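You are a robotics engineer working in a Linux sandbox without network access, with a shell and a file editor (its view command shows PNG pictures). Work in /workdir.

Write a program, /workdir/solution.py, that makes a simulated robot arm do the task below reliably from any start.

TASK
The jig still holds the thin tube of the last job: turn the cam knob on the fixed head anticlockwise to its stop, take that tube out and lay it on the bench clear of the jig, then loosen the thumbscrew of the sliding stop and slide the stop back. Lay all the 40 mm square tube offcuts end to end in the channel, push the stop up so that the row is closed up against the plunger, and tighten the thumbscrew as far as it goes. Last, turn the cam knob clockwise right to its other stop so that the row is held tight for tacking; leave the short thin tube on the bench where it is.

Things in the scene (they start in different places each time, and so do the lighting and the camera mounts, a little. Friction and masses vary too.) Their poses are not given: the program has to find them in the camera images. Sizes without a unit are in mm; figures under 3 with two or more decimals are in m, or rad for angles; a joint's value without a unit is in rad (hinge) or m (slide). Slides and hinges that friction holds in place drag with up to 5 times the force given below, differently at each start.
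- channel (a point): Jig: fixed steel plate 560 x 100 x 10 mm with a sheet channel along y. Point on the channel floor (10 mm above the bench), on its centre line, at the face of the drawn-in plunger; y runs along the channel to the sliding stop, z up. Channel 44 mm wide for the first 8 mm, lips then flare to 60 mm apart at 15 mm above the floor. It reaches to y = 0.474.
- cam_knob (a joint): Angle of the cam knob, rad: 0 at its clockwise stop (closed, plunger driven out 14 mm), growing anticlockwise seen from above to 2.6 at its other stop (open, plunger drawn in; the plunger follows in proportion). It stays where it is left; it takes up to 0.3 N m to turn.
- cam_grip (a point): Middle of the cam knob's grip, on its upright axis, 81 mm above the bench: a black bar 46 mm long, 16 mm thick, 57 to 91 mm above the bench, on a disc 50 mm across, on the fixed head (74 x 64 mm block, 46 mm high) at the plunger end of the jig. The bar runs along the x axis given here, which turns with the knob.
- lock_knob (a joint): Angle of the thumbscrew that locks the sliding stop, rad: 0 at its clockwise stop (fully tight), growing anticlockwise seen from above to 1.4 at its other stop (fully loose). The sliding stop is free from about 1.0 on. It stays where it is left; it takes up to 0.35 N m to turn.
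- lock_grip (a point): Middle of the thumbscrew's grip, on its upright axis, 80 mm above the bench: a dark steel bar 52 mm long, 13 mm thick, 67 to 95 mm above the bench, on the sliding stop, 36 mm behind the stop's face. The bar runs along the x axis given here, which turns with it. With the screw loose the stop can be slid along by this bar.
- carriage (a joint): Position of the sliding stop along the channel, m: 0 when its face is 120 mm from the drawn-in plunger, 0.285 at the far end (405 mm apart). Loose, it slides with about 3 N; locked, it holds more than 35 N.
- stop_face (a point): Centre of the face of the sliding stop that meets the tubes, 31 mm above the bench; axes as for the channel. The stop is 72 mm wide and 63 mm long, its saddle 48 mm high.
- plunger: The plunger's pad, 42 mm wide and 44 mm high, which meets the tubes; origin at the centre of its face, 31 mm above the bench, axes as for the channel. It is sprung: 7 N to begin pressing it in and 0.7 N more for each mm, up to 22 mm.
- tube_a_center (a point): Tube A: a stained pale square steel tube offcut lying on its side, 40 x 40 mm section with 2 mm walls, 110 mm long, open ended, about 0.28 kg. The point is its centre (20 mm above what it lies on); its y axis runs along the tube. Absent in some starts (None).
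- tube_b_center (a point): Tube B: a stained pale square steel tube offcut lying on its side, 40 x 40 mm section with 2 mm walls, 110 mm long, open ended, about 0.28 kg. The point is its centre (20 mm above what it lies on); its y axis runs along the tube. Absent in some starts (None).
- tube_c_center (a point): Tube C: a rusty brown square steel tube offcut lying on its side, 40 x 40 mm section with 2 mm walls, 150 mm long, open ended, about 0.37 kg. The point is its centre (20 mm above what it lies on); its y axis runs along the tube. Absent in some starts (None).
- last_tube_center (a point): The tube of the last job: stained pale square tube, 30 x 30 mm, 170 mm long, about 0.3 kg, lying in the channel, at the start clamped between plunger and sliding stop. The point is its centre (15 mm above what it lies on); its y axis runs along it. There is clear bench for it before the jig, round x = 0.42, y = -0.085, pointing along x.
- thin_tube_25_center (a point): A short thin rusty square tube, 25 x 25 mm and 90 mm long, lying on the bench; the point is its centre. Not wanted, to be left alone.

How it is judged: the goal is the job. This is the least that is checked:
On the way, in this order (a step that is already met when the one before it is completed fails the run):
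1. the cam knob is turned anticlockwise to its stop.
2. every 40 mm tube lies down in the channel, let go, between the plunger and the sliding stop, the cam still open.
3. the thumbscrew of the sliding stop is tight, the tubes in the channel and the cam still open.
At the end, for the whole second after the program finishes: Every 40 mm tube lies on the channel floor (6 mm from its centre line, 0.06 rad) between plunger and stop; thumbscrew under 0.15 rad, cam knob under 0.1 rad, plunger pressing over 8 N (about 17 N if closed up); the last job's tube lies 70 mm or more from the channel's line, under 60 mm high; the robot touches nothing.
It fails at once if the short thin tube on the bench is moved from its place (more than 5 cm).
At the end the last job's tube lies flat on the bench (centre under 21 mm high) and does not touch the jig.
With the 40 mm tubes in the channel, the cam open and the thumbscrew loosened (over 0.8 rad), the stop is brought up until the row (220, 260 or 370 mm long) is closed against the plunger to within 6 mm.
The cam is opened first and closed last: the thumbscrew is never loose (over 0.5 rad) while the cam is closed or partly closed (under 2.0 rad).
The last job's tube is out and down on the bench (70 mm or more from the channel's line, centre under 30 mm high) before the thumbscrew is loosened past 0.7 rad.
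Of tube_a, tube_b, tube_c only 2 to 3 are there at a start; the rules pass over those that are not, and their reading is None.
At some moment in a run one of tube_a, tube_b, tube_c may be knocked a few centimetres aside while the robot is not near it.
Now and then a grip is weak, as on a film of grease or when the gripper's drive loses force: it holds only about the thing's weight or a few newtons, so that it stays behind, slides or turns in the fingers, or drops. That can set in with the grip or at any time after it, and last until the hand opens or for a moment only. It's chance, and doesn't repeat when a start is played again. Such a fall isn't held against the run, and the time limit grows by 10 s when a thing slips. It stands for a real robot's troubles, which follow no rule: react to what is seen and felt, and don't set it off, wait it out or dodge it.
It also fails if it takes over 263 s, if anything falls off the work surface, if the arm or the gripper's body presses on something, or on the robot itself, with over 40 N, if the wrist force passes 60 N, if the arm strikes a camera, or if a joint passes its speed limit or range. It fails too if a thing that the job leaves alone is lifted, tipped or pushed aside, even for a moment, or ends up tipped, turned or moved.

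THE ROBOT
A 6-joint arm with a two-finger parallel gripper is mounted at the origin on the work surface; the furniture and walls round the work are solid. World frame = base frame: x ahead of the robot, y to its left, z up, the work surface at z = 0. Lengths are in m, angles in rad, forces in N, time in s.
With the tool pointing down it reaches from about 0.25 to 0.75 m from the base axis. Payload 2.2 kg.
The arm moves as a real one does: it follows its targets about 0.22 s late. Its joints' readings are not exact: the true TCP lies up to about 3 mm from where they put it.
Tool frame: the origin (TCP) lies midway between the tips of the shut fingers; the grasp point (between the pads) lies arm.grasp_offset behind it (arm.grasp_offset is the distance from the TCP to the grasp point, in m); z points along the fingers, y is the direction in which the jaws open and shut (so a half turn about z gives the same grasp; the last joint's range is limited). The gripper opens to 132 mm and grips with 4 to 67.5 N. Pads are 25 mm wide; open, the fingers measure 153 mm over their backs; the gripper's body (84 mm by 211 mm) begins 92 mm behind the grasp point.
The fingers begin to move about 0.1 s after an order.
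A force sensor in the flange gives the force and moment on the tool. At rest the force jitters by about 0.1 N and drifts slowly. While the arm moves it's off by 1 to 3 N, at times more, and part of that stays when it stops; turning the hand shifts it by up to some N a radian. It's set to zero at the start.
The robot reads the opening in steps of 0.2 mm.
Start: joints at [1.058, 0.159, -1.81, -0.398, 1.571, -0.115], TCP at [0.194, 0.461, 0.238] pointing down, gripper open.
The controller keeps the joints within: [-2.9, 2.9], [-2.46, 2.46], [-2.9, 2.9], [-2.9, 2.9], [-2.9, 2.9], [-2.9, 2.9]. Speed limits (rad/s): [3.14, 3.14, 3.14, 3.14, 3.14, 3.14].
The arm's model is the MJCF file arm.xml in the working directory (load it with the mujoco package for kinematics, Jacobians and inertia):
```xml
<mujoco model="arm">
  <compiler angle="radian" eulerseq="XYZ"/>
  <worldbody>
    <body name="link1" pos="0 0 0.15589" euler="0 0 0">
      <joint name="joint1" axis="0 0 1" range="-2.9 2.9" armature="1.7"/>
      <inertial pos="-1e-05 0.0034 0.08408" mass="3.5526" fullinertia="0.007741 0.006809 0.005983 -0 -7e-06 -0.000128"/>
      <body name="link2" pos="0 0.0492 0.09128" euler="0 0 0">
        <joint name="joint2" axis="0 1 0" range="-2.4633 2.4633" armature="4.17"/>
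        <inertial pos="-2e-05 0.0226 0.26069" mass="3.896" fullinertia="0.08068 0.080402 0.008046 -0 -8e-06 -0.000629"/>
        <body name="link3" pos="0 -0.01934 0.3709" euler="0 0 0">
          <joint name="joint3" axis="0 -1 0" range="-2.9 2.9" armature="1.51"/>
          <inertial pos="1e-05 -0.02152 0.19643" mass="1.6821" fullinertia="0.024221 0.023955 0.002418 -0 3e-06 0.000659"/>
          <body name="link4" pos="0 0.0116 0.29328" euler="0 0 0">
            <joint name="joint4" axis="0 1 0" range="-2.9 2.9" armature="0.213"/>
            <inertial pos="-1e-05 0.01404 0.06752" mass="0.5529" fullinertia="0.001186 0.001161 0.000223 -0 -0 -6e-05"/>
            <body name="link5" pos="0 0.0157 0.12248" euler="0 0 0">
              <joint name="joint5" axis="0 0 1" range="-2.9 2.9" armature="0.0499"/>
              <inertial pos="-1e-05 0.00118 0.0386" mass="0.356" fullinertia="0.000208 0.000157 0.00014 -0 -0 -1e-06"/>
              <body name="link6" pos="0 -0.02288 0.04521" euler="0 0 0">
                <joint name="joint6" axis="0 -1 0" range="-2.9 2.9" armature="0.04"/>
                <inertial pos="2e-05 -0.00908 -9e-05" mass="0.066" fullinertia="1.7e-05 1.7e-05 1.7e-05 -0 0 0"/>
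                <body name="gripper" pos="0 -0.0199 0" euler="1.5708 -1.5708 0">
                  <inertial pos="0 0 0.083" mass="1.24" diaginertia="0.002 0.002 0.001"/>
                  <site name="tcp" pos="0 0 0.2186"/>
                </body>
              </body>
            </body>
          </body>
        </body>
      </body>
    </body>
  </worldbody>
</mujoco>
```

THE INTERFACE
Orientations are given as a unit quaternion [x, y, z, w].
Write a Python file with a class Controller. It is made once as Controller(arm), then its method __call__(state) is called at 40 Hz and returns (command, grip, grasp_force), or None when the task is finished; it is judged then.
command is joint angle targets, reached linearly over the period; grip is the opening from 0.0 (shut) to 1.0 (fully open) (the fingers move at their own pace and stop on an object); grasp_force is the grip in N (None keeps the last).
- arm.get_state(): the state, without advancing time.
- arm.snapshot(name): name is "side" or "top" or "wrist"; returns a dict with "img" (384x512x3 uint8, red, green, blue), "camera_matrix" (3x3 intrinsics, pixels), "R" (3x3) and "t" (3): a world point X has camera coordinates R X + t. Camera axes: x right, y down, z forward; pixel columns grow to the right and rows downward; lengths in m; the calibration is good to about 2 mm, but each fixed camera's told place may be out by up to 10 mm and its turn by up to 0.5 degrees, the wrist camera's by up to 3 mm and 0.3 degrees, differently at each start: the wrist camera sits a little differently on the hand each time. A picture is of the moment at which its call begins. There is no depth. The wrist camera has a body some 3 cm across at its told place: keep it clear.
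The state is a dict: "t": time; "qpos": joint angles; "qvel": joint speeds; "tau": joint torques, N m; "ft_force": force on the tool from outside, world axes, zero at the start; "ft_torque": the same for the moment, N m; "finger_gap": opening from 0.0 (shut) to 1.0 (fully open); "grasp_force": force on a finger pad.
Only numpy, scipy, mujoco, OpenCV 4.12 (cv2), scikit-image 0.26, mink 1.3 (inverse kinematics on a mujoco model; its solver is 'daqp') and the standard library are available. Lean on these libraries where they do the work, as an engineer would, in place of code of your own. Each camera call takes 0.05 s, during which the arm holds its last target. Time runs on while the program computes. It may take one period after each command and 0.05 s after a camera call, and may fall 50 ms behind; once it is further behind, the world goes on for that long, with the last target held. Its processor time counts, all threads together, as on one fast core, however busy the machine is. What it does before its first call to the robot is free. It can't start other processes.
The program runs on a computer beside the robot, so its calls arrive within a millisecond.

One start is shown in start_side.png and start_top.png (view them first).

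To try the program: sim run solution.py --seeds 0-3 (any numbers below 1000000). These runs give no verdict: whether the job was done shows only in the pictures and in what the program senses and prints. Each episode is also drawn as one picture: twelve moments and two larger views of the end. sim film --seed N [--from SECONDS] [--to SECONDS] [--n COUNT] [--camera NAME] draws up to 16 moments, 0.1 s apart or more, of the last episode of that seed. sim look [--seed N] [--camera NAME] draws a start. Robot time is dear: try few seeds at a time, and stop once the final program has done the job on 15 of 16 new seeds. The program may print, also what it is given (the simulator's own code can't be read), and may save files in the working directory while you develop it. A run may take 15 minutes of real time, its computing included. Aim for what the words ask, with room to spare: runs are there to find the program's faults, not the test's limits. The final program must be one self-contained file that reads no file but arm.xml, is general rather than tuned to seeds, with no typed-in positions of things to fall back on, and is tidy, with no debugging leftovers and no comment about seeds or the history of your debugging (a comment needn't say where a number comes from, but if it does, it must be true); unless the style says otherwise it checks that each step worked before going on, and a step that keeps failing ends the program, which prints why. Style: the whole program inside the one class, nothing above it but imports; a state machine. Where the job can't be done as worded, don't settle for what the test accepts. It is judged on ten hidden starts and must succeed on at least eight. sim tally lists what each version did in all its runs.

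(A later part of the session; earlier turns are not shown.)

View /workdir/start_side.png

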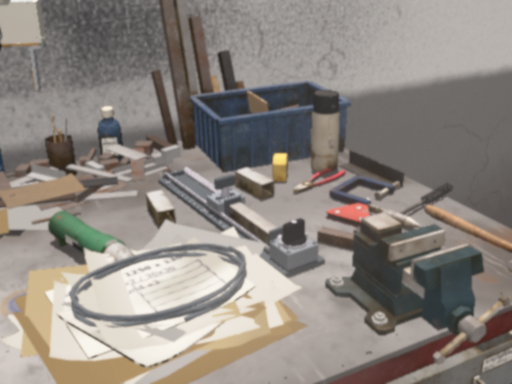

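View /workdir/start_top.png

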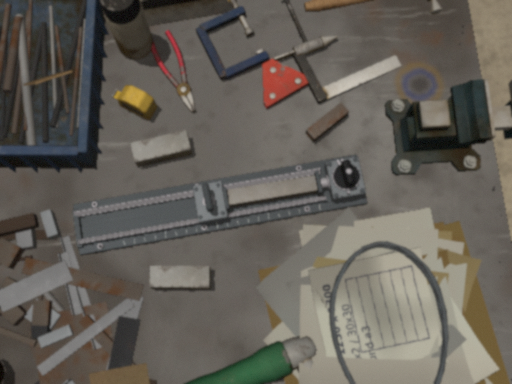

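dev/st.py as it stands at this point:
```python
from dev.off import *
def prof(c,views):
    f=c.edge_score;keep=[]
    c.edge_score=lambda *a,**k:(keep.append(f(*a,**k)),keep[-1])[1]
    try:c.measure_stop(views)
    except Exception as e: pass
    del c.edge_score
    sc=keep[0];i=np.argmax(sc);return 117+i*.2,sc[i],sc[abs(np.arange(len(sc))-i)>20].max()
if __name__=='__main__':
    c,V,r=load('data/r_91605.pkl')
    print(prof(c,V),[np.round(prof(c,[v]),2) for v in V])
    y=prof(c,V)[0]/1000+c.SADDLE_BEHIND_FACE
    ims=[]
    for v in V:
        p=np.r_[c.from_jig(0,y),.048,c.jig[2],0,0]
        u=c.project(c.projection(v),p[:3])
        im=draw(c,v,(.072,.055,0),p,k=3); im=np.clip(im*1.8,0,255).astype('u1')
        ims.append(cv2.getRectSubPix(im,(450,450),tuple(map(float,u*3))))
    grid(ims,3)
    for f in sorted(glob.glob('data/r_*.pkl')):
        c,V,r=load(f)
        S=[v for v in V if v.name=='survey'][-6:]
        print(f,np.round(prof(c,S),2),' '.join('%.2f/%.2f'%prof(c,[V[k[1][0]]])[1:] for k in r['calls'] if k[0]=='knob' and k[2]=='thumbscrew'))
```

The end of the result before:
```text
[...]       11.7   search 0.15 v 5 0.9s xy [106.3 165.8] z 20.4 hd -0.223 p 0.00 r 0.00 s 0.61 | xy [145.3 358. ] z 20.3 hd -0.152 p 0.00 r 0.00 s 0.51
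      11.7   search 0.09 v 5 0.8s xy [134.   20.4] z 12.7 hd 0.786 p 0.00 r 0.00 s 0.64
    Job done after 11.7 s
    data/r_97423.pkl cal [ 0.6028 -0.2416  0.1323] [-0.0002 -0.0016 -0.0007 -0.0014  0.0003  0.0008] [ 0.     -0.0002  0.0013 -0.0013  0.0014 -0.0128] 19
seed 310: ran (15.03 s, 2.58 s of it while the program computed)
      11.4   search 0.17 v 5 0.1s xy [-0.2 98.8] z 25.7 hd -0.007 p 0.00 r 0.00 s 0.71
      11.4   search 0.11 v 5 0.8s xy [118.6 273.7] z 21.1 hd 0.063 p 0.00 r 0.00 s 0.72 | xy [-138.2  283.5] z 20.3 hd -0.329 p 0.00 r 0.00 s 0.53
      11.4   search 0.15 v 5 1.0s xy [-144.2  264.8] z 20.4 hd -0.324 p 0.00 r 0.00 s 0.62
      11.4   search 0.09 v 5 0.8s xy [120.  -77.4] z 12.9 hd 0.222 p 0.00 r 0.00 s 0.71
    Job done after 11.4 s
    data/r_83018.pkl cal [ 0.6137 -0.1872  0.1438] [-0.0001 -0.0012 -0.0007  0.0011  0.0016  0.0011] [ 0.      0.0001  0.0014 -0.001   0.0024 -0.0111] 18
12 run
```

```bash
cd /workdir && cat > dev/mg.py <<'E'
from dev.off import *
from dev.st import prof
ims=[]
for f in sorted(glob.glob('data/r_*.pkl')):
    c,V,r=load(f)
    S=[v for v in V if v.name=='survey'][-6:]
    p=prof(c,S); c.find_tubes(S)
    print(f[7:12],'stop %.2f/%.2f'%p[1:],'last t%.2f'%c.tint(S,c.last_tube.pose,c.LAST_TUBE),' | '.join('%d s%.2f t%.2f'%(t.size[0]*1000,t.score,c.tint(S,t.pose,t.size)) for t in c.offcuts),'thin',len(c.bystanders))
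    if len(V)==6:
        im=r['top']['img'][:,:,::-1].copy();P=r['top']['camera_matrix']@np.c_[r['top']['R'],r['top']['t']]
        for t in c.offcuts:
            q=c.project(P,np.c_[c.footprint(t.pose,t.size),np.full(4,.04)]);cv2.polylines(im,[np.int32(q)],True,(0,255,0) if t.size[0]<.12 else (0,0,255))
        cv2.putText(im,f[7:12],(200,60),0,.6,(255,255,0),2)
        ims.append(im[40:340,60:440])
grid(ims,4)
E
python3 -m dev.mg
```

View /workdir/m.png

```text
83018 stop 0.43/0.17 last t0.15 150 s0.62 t0.27 | 110 s0.71 t0.13 thin 1
84300 stop 0.44/0.16 last t0.13 110 s0.66 t0.11 | 150 s0.61 t0.27 thin 1
86131 stop 0.43/0.15 last t0.11 110 s0.69 t0.10 | 110 s0.66 t0.10 thin 1
88142 stop 0.43/0.16 last t0.14 110 s0.64 t0.12 | 150 s0.61 t0.27 thin 1
88621 stop 0.44/0.15 last t0.12 110 s0.63 t0.11 | 110 s0.70 t0.10 | 150 s0.70 t0.26 thin 1
89888 stop 0.50/0.12 last t0.14 110 s0.69 t0.12 | 150 s0.71 t0.26 | 110 s0.73 t0.12 thin 1
91605 stop 0.33/0.13 last t0.12 150 s0.68 t0.25 | 110 s0.65 t0.11 thin 1
91850 stop 0.43/0.17 last t0.13 150 s0.65 t0.24 | 110 s0.64 t0.11 thin 1
92479 stop 0.42/0.15 last t0.10 110 s0.67 t0.08 | 110 s0.67 t0.08 thin 1
93095 stop 0.41/0.13 last t0.11 110 s0.59 t0.09 | 110 s0.62 t0.09 | 150 s0.69 t0.24 thin 1
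93715 stop 0.45/0.17 last t0.13 110 s0.68 t0.11 | 110 s0.69 t0.11 thin 1
93823 stop 0.43/0.14 last t0.12 110 s0.70 t0.10 | 150 s0.50 t0.24 | 110 s0.72 t0.10 thin 1
95017 stop 0.40/0.15 last t0.12 110 s0.65 t0.10 | 150 s0.65 t0.24 thin 1
96553 stop 0.40/0.14 last t0.14 110 s0.67 t0.12 | 150 s0.68 t0.26 thin 1
96807 stop 0.46/0.19 last t0.11 150 s0.64 t0.23 | 110 s0.69 t0.08 | 110 s0.63 t0.09 thin 1
97036 stop 0.41/0.19 last t0.10 110 s0.66 t0.09 | 110 s0.71 t0.09 thin 1
97167 stop 0.42/0.15 last t0.12 150 s0.65 t0.25 | 110 s0.67 t0.09 thin 1
97304 stop 0.43/0.16 last t0.11 110 s0.63 t0.10 | 150 s0.63 t0.24 | 110 s0.71 t0.10 thin 1
97423 stop 0.46/0.16 last t0.12 150 s0.63 t0.24 | 110 s0.68 t0.11 thin 1
97699 stop 0.42/0.17 last t0.11 110 s0.63 t0.10 | 150 s0.67 t0.23 thin 1
98857 stop 0.47/0.14 last t0.10 110 s0.67 t0.08 | 150 s0.61 t0.22 thin 1
98979 stop 0.41/0.14 last t0.14 150 s0.68 t0.26 | 110 s0.63 t0.12 | 110 s0.70 t0.13 thin 1
99007 stop 0.44/0.14 last t0.12 150 s0.65 t0.24 | 110 s0.65 t0.10 thin 1
99051 stop 0.46/0.16 last t0.11 110 s0.68 t0.09 | 110 s0.63 t0.09 thin 1
```

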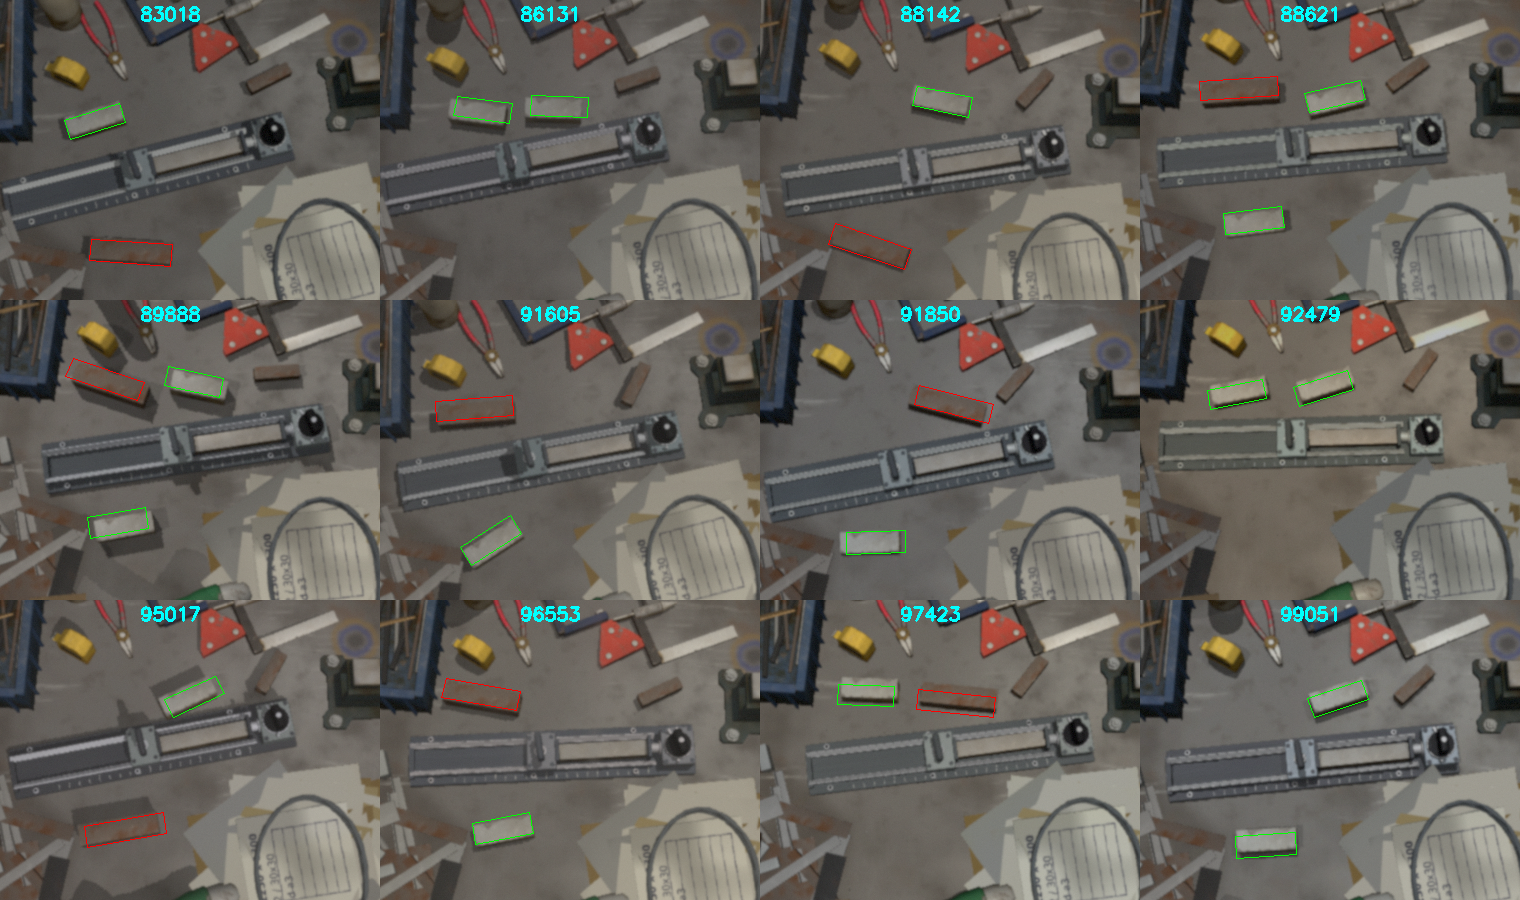

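```bash
cd /workdir && cat > dev/mg2.py <<'E'
from dev.off import *
for f in sorted(glob.glob('data/r_*.pkl')):
    c,V,r=load(f)
    if len(V)<=12: continue
    o=[]
    for k in r['calls']:
        if k[0]=='search' and len(k[1])<6 and k[5] and V[k[1][0]].name not in('survey','check_bench'):
            o.append('%d:%.2f/%.2f'%(k[2][0]*100,k[5][0][1],c.tint([V[i] for i in k[1]],k[5][0][0],k[2])))
    print(f[7:12],' '.join(o))
for f in ['data/r_92479.pkl','data/r_91605.pkl','data/r_99051.pkl','data/r_95017.pkl']:
    c,V,r=load(f);c.measure_stop(V);c.find_tubes(V)
    for t in [c.last_tube]+c.offcuts: print(f[7:12],t.size[0],np.round([c.tint([v],t.pose,t.size) for v in V],2))
    print('   floor',np.round([c.tint([v],np.r_[c.from_jig(0,.36),.01,c.jig[2]+1.571,0,0],(.16,.03,0)) for v in V],2))
E
python3 -m dev.mg2
```

```text
84300 17:0.79/0.14 17:0.43/0.14 17:0.59/0.14 11:0.65/0.11 11:0.65/0.12 15:0.71/0.26 15:0.70/0.26 15:0.77/0.49
93095 17:0.80/0.11 17:0.60/0.11 17:0.59/0.11 11:0.66/0.10 11:0.73/0.65 11:0.62/0.10 11:0.70/0.66 11:0.69/0.65 11:0.61/0.09 11:0.68/0.46 15:0.59/0.24 15:0.67/0.23 15:0.77/0.23
93715 17:0.79/0.13 17:0.60/0.13 11:0.72/0.11 11:0.50/0.12 11:0.54/0.11 11:0.69/0.11 11:0.70/0.11 11:0.77/0.44 11:0.74/0.44 11:0.67/0.11 11:0.58/0.11 11:0.72/0.44 11:0.75/0.44 11:0.58/0.11 11:0.65/0.11
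96807 17:0.75/0.11 17:0.60/0.10 15:0.70/0.23 15:0.73/0.24 11:0.75/0.08 11:0.73/0.08 11:0.69/0.09 11:0.78/0.09 11:0.73/0.09
97036 17:0.76/0.11 17:0.62/0.10 11:0.61/0.08 11:0.66/0.08 11:0.75/0.09 11:0.73/0.08 11:0.68/0.08
97167 17:0.77/0.12 17:0.69/0.13 17:0.61/0.12 15:0.73/0.25 15:0.72/0.25 15:0.71/0.25 15:0.78/0.25 11:0.70/0.10 11:0.74/0.10
97304 17:0.79/0.12 17:0.69/0.47 17:0.71/0.48 17:0.58/0.37 11:0.68/0.10 11:0.72/0.10 15:0.67/0.24 11:0.70/0.10 11:0.67/0.10 15:0.66/0.23 15:0.76/0.24 11:0.68/0.10 11:0.65/0.10
97699 17:0.74/0.11 17:0.59/0.11 11:0.59/0.10 11:0.63/0.09 15:0.64/0.23 15:0.65/0.23 15:0.68/0.23 15:0.67/0.23 15:0.73/0.23
98857 17:0.74/0.10 17:0.62/0.10 11:0.74/0.08 11:0.68/0.08 15:0.73/0.22 15:0.70/0.22 15:0.71/0.23
98979 17:0.79/0.14 17:0.63/0.14 15:0.68/0.26 15:0.76/0.26 11:0.60/0.13 11:0.68/0.13 11:0.66/0.13 11:0.65/0.13
99007 17:0.78/0.12 17:0.62/0.12 15:0.70/0.25 15:0.76/0.25 11:0.71/0.10 11:0.70/0.10 11:0.67/0.10
92479 0.17 [0.   0.09 0.1  0.1  0.11 0.1 ]
92479 0.11 [0.06 0.   0.08 0.09 0.08 0.08]
92479 0.11 [0.07 0.08 0.08 0.08 0.   0.09]
   floor [ 0.  0.  0. -0.  0.  0.]
91605 0.17 [0.   0.11 0.12 0.13 0.13 0.12]
91605 0.15 [0.25 0.24 0.25 0.25 0.32 0.25]
91605 0.11 [0.1  0.11 0.1  0.   0.   0.12]
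   floor [ 0.    0.    0.   -0.    0.   -0.01]
99051 0.17 [0.   0.09 0.11 0.11 0.11 0.11]
99051 0.11 [0.05 0.   0.09 0.09 0.09 0.09]
99051 0.11 [0.09 0.09 0.08 0.   0.   0.  ]
   floor [ 0.    0.    0.   -0.    0.   -0.01]
95017 0.17 [0.   0.1  0.12 0.12 0.12 0.12]
95017 0.11 [0.  0.  0.1 0.1 0.1 0.1]
95017 0.15 [0.24 0.24 0.24 0.   0.47 0.  ]
   floor [ 0.  0.  0. -0.  0. -0.]
```

```bash
cd /workdir && cat > dev/x_r.txt <<'E'
    def find_tubes(s,v):
        super().find_tubes(v)
        if s.setbacks['survey']<2: raise s.Setback('forced')
E
python3 dev/mk.py dev/f_r.py open_cam dev/x_r.txt && sim run dev/f_r.py --seeds 307 2>&1 | cut -c1-250; sim run solution.py --seeds 206
```

```text
seed 307: ran (43.08 s, 7.72 s of it while the program computed)
  peaks (forces smoothed over 0.04 s; joint_speed as a share of its limit): {'wrist_N': 1.34, 'joint_speed': 0.48}
  printed:
       0.0 == sight_jig (peak 0 N)
       0.4 == survey (peak 0 N)
      11.4   search 0.17 v 5 0.1s xy [-2. 96.] z 26.3 hd 0.007 p 0.00 r 0.00 s 0.72
      11.4   search 0.11 v 5 0.8s xy [ 83.1 111.9] z 20.8 hd 0.257 p 0.00 r 0.00 s 0.64 | xy [-146.6  308.2] z 20.6 hd -0.020 p 0.00 r 0.00 s 0.60
      11.4   search 0.15 v 5 0.8s xy [-147.   288.6] z 20.6 hd -0.017 p 0.00 r 0.00 s 0.63 | xy [88.4 92.3] z 20.5 hd 0.258 p 0.00 r 0.00 s 0.47
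      11.4   search 0.09 v 5 0.7s xy [105.2 -62.3] z 13.7 hd 0.865 p 0.00 r 0.00 s 0.67
    11.4 s, survey: forced
      14.7 == survey (peak 3 N)
      25.4   search 0.17 v 11 0.1s xy [-2.  96.2] z 26.0 hd 0.006 p 0.00 r 0.00 s 0.75
      25.4   search 0.11 v 11 0.7s xy [ 83.2 111.6] z 20.6 hd 0.254 p 0.00 r 0.00 s 0.71 | xy [-146.7  308.3] z 20.3 hd -0.020 p 0.00 r 0.00 s 0.58
      25.4   search 0.15 v 11 0.8s xy [-147.   288.5] z 20.5 hd -0.017 p 0.00 r 0.00 s 0.64 | xy [88.5 92. ] z 20.3 hd 0.256 p 0.00 r 0.00 s 0.52
      25.4   search 0.09 v 11 0.6s xy [105.2 -62.5] z 13.5 hd 0.865 p 0.00 r 0.00 s 0.66
    25.4 s, survey: forced
      28.6 == survey (peak 4 N)
      39.1   search 0.17 v 17 0.1s xy [-2.1 96. ] z 25.6 hd 0.005 p 0.00 r 0.00 s 0.69
      39.1   search 0.11 v 17 0.7s xy [ 83.2 111.7] z 20.6 hd 0.256 p 0.00 r 0.00 s 0.70 | xy [-146.7  308.6] z 20.1 hd -0.023 p 0.00 r 0.00 s 0.55
      39.1   search 0.15 v 17 0.8s xy [-147.2  289. ] z 19.7 hd -0.019 p 0.00 r 0.00 s 0.66 | xy [88.4 92.3] z 20.6 hd 0.259 p 0.00 r 0.00 s 0.50
      39.1   search 0.09 v 17 0.8s xy [105.3 -63. ] z 12.6 hd 0.868 p 0.00 r 0.00 s 0.63
    Job done after 39.1 s
    data/r_95017.pkl cal [ 0.6238 -0.2035  0.181 ] [ 0.0028 -0.0016 -0.0001  0.0018  0.0031  0.0007] [ 0.      0.0003  0.0012 -0.0007  0.0014 -0.0061] 19
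seed 307 drawn, picture: /workdir/pics/film_55_307.png
1 run
seed 206: ran (150.86 s, 10.36 s of it while the program computed)
  peaks (forces smoothed over 0.04 s; joint_speed as a share of its limit): {'wrist_N': 30.69, 'joint_speed': 0.56}
  printed:
    Job done after 149.6 s
seed 206 drawn, picture: /workdir/pics/film_56_206.png
1 run
```

```bash
cd /workdir && sim run solution.py --seeds 400-403 2>&1 | grep -v "printed:"; sim run solution.py --seeds 404-407 2>&1 | grep -v "printed:"
```

```text
seed 400: ran (150.15 s, 10.75 s of it while the program computed)
  peaks (forces smoothed over 0.04 s; joint_speed as a share of its limit): {'wrist_N': 29.74, 'joint_speed': 0.56}
    Job done after 148.8 s
seed 401: ran (161.52 s, 9.92 s of it while the program computed)
  peaks (forces smoothed over 0.04 s; joint_speed as a share of its limit): {'wrist_N': 29.1, 'joint_speed': 0.56}
    95.6 s: the grip is only 8 N; gripping again
    Job done after 160.2 s
seed 402: ran (158.67 s, 10.1 s of it while the program computed)
  peaks (forces smoothed over 0.04 s; joint_speed as a share of its limit): {'wrist_N': 16.34, 'joint_speed': 0.56}
    Job done after 157.4 s
seed 403: ran (174.68 s, 10.81 s of it while the program computed)
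  peaks (forces smoothed over 0.04 s; joint_speed as a share of its limit): {'wrist_N': 29.08, 'joint_speed': 0.56}
    Job done after 173.4 s
seed 400 drawn, picture: /workdir/pics/film_60_400.png
seed 401 drawn, picture: /workdir/pics/film_60_401.png
seed 402 drawn, picture: /workdir/pics/film_60_402.png
seed 403 drawn, picture: /workdir/pics/film_60_403.png
4 run
seed 404: ran (164.32 s, 11.49 s of it while the program computed)
  peaks (forces smoothed over 0.04 s; joint_speed as a share of its limit): {'wrist_N': 29.03, 'joint_speed': 0.56}
    Job done after 163.0 s
seed 405: ran (149.62 s, 10.37 s of it while the program computed)
  peaks (forces smoothed over 0.04 s; joint_speed as a share of its limit): {'wrist_N': 24.23, 'joint_speed': 0.56}
    Job done after 148.3 s
seed 406: ran (154.77 s, 10.75 s of it while the program computed)
  peaks (forces smoothed over 0.04 s; joint_speed as a share of its limit): {'wrist_N': 32.25, 'joint_speed': 0.56}
    Job done after 153.5 s
seed 407: ran (165.82 s, 11.54 s of it while the program computed)
  peaks (forces smoothed over 0.04 s; joint_speed as a share of its limit): {'wrist_N': 29.25, 'joint_speed': 0.56}
    Job done after 164.5 s
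seed 404 drawn, picture: /workdir/pics/film_64_404.png
seed 405 drawn, picture: /workdir/pics/film_64_405.png
seed 406 drawn, picture: /workdir/pics/film_64_406.png
seed 407 drawn, picture: /workdir/pics/film_64_407.png
4 run
```

```bash
cd /workdir && sim run solution.py --seeds 408-411 2>&1 | grep -v "printed:"; sim run solution.py --seeds 412-415 2>&1 | grep -v "printed:"; sim tally | tail -6
python3 - <<'E'
import cv2,glob,numpy as np
for name,seeds in (('e1',range(400,408)),('e2',range(408,416))):
    ims=[]
    for s in seeds:
        im=cv2.imread(sorted(glob.glob(f'pics/film_*_{s}.png'))[-1])[675:]
        im=cv2.resize(im,None,fx=.8,fy=.8,interpolation=cv2.INTER_AREA);cv2.putText(im,str(s),(20,340),0,1,(0,255,255),2);ims.append(im)
    cv2.imwrite(f'dev/{name}.png',np.vstack([np.hstack(ims[i:i+2]) for i in range(0,8,2)]))
E
```

View /workdir/dev/e1.png

View /workdir/dev/e2.png

```text
seed 408: ran (152.77 s, 10.25 s of it while the program computed)
  peaks (forces smoothed over 0.04 s; joint_speed as a share of its limit): {'wrist_N': 28.22, 'joint_speed': 0.56}
    Job done after 151.5 s
seed 409: ran (149.75 s, 9.43 s of it while the program computed)
  peaks (forces smoothed over 0.04 s; joint_speed as a share of its limit): {'wrist_N': 21.37, 'joint_speed': 0.57}
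    Job done after 148.4 s
seed 410: ran (165.17 s, 11.09 s of it while the program computed)
  peaks (forces smoothed over 0.04 s; joint_speed as a share of its limit): {'wrist_N': 30.96, 'joint_speed': 0.56}
    78.8 s: the grip is only 13 N; gripping again
    Job done after 163.9 s
seed 411: ran (163.42 s, 11.17 s of it while the program computed)
  peaks (forces smoothed over 0.04 s; joint_speed as a share of its limit): {'wrist_N': 29.31, 'joint_speed': 0.59}
    Job done after 162.1 s
seed 408 drawn, picture: /workdir/pics/film_68_408.png
seed 409 drawn, picture: /workdir/pics/film_68_409.png
seed 410 drawn, picture: /workdir/pics/film_68_410.png
seed 411 drawn, picture: /workdir/pics/film_68_411.png
4 run
seed 412: ran (163.72 s, 11.62 s of it while the program computed)
  peaks (forces smoothed over 0.04 s; joint_speed as a share of its limit): {'wrist_N': 27.77, 'joint_speed': 0.56}
    Job done after 162.4 s
seed 413: ran (162.56 s, 9.68 s of it while the program computed)
  peaks (forces smoothed over 0.04 s; joint_speed as a share of its limit): {'wrist_N': 21.66, 'joint_speed': 0.56}
    Job done after 161.3 s
seed 414: ran (152.1 s, 11.03 s of it while the program computed)
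  peaks (forces smoothed over 0.04 s; joint_speed as a share of its limit): {'wrist_N': 30.05, 'joint_speed': 0.56}
    Job done after 150.8 s
seed 415: ran (152.96 s, 10.46 s of it while the program computed)
  peaks (forces smoothed over 0.04 s; joint_speed as a share of its limit): {'wrist_N': 29.11, 'joint_speed': 0.56}
    Job done after 151.7 s
seed 412 drawn, picture: /workdir/pics/film_72_412.png
seed 413 drawn, picture: /workdir/pics/film_72_413.png
seed 414 drawn, picture: /workdir/pics/film_72_414.png
seed 415 drawn, picture: /workdir/pics/film_72_415.png
4 run
version 17, dev/f_m.py: 2 runs, on seeds 102,104; peak wrist force 27 N, highest fall 0 mm, largest shift of a thing to be left alone 0 mm
version 18, solution.py: 10 runs, on seeds 200-209; peak wrist force 30 N, highest fall 0 mm, largest shift of a thing to be left alone 0 mm
version 19, dev/t.py: 1 runs, on seeds 206; peak wrist force 1 N, highest fall 0 mm, largest shift of a thing to be left alone 0 mm
version 20, dev/t.py: 12 runs, on seeds 206,300-310; peak wrist force 1 N, highest fall 0 mm, largest shift of a thing to be left alone 0 mm
version 21, dev/f_r.py: 1 runs, on seeds 307; peak wrist force 1 N, highest fall 0 mm, largest shift of a thing to be left alone 0 mm
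version 22, solution.py as it stands: 17 runs, on seeds 206,400-415; peak wrist force 32 N, highest fall 0 mm, largest shift of a thing to be left alone 0 mm
```

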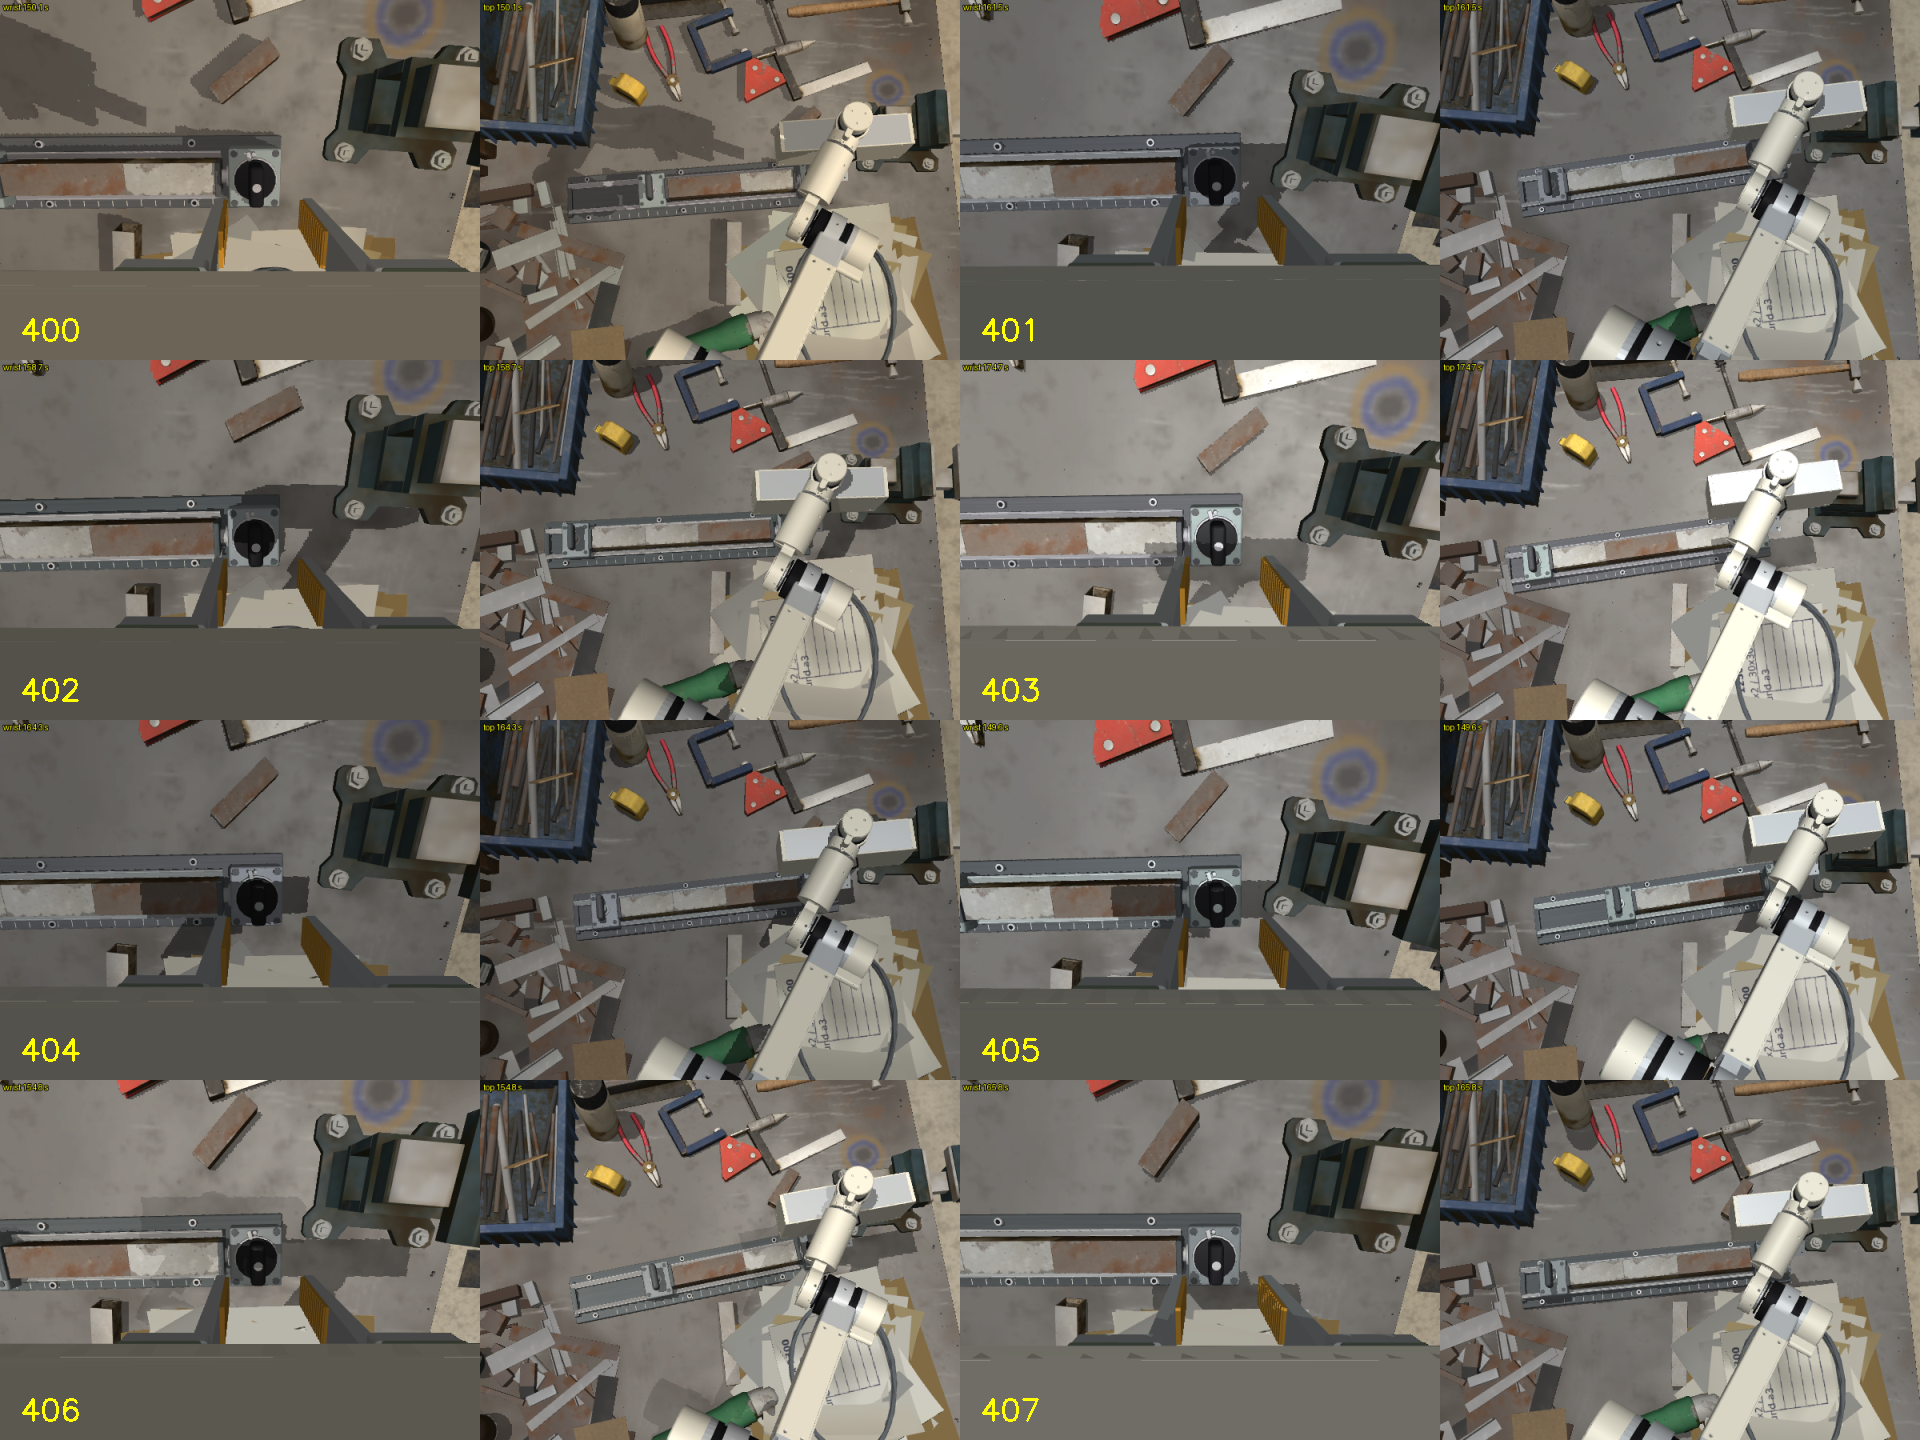

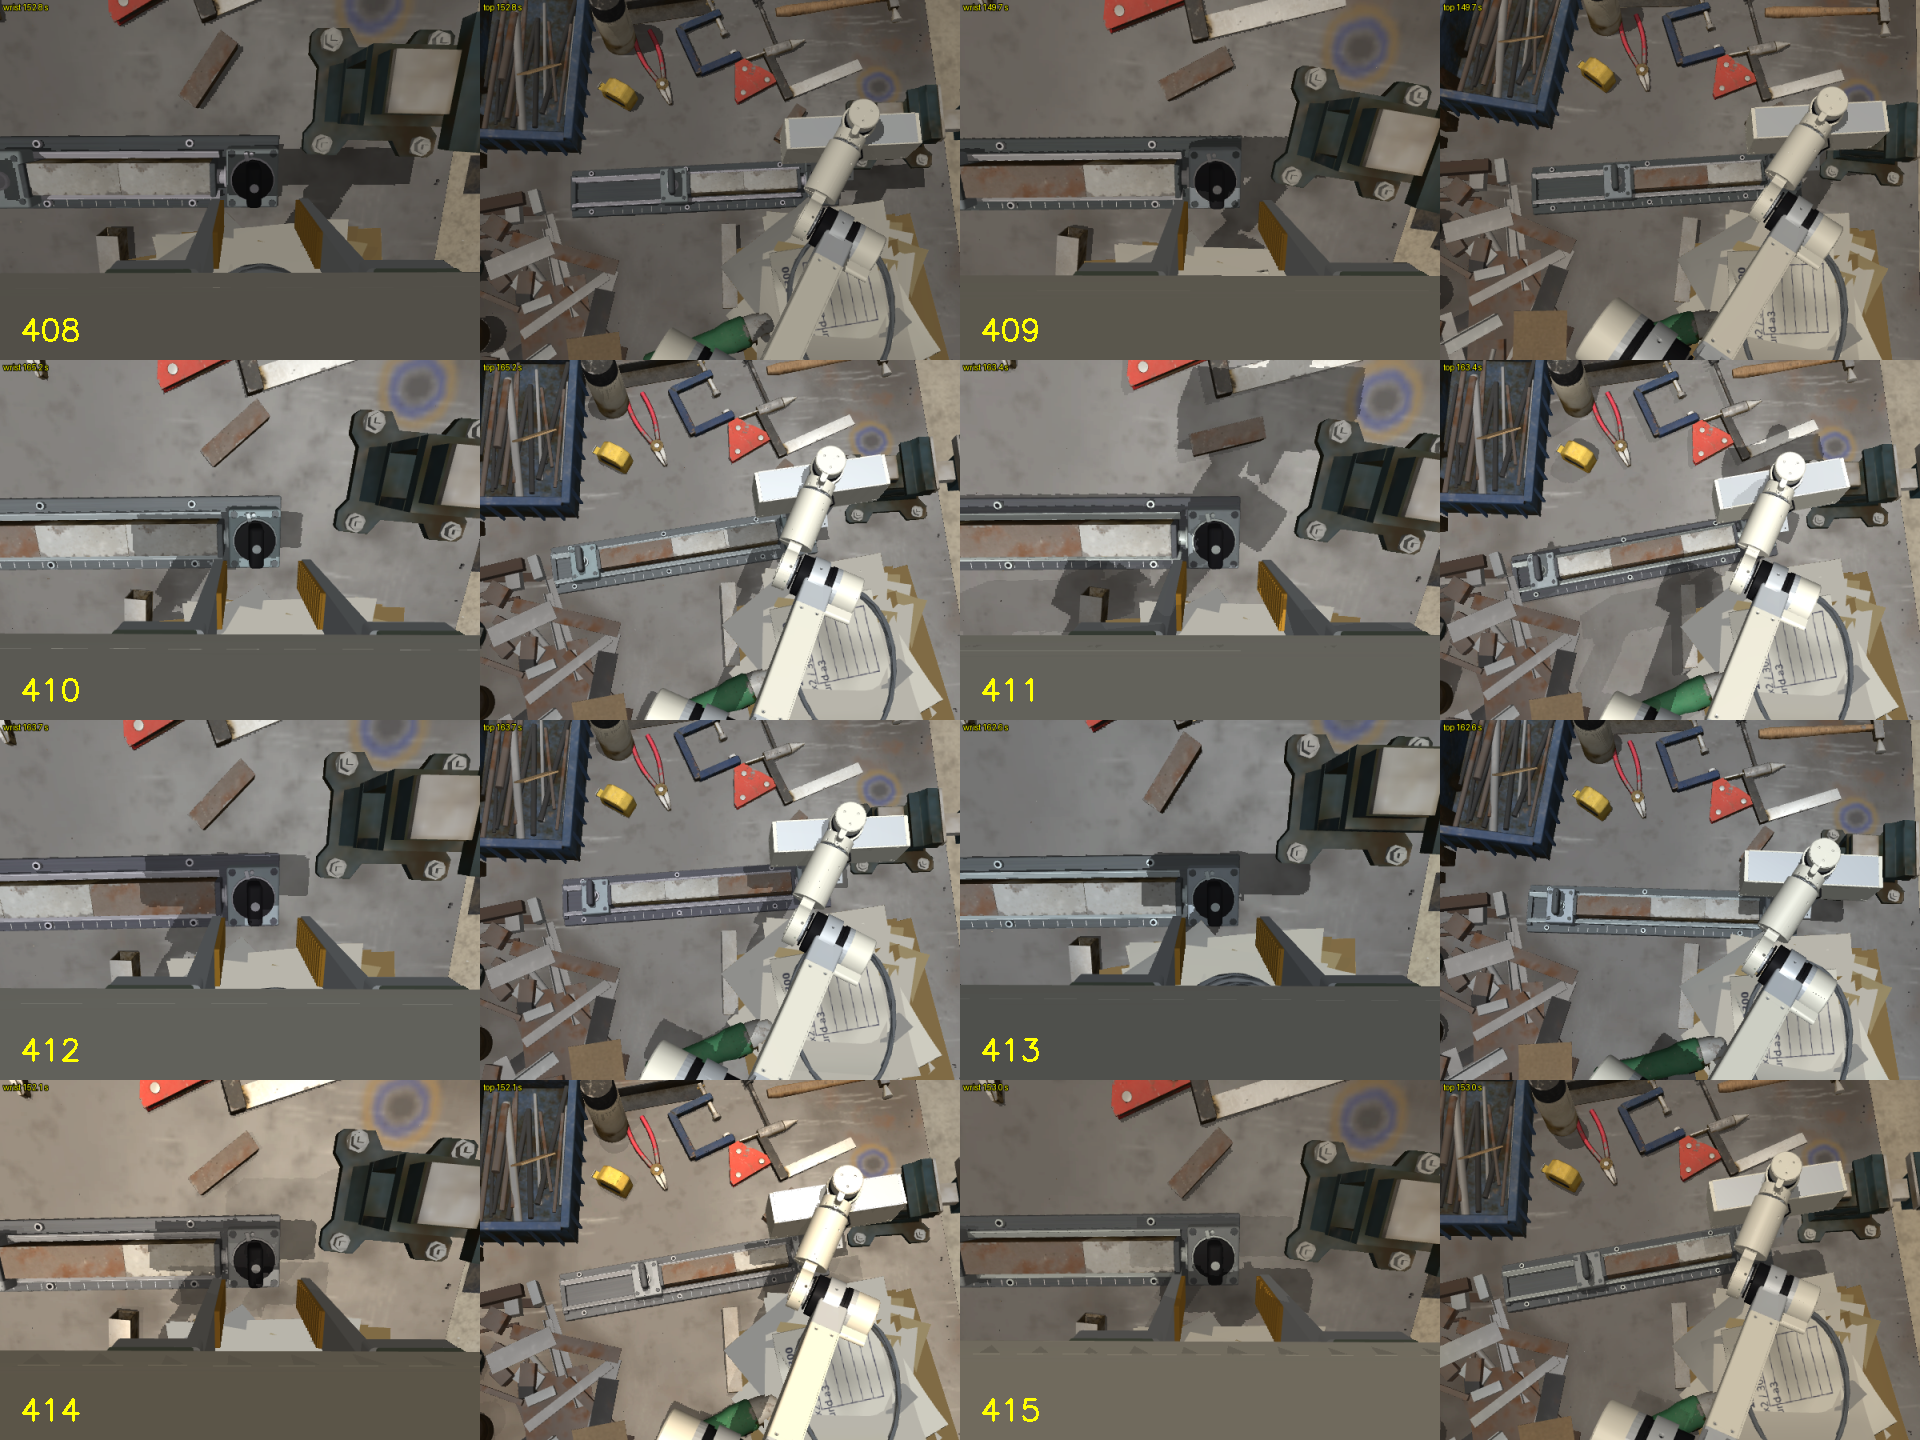

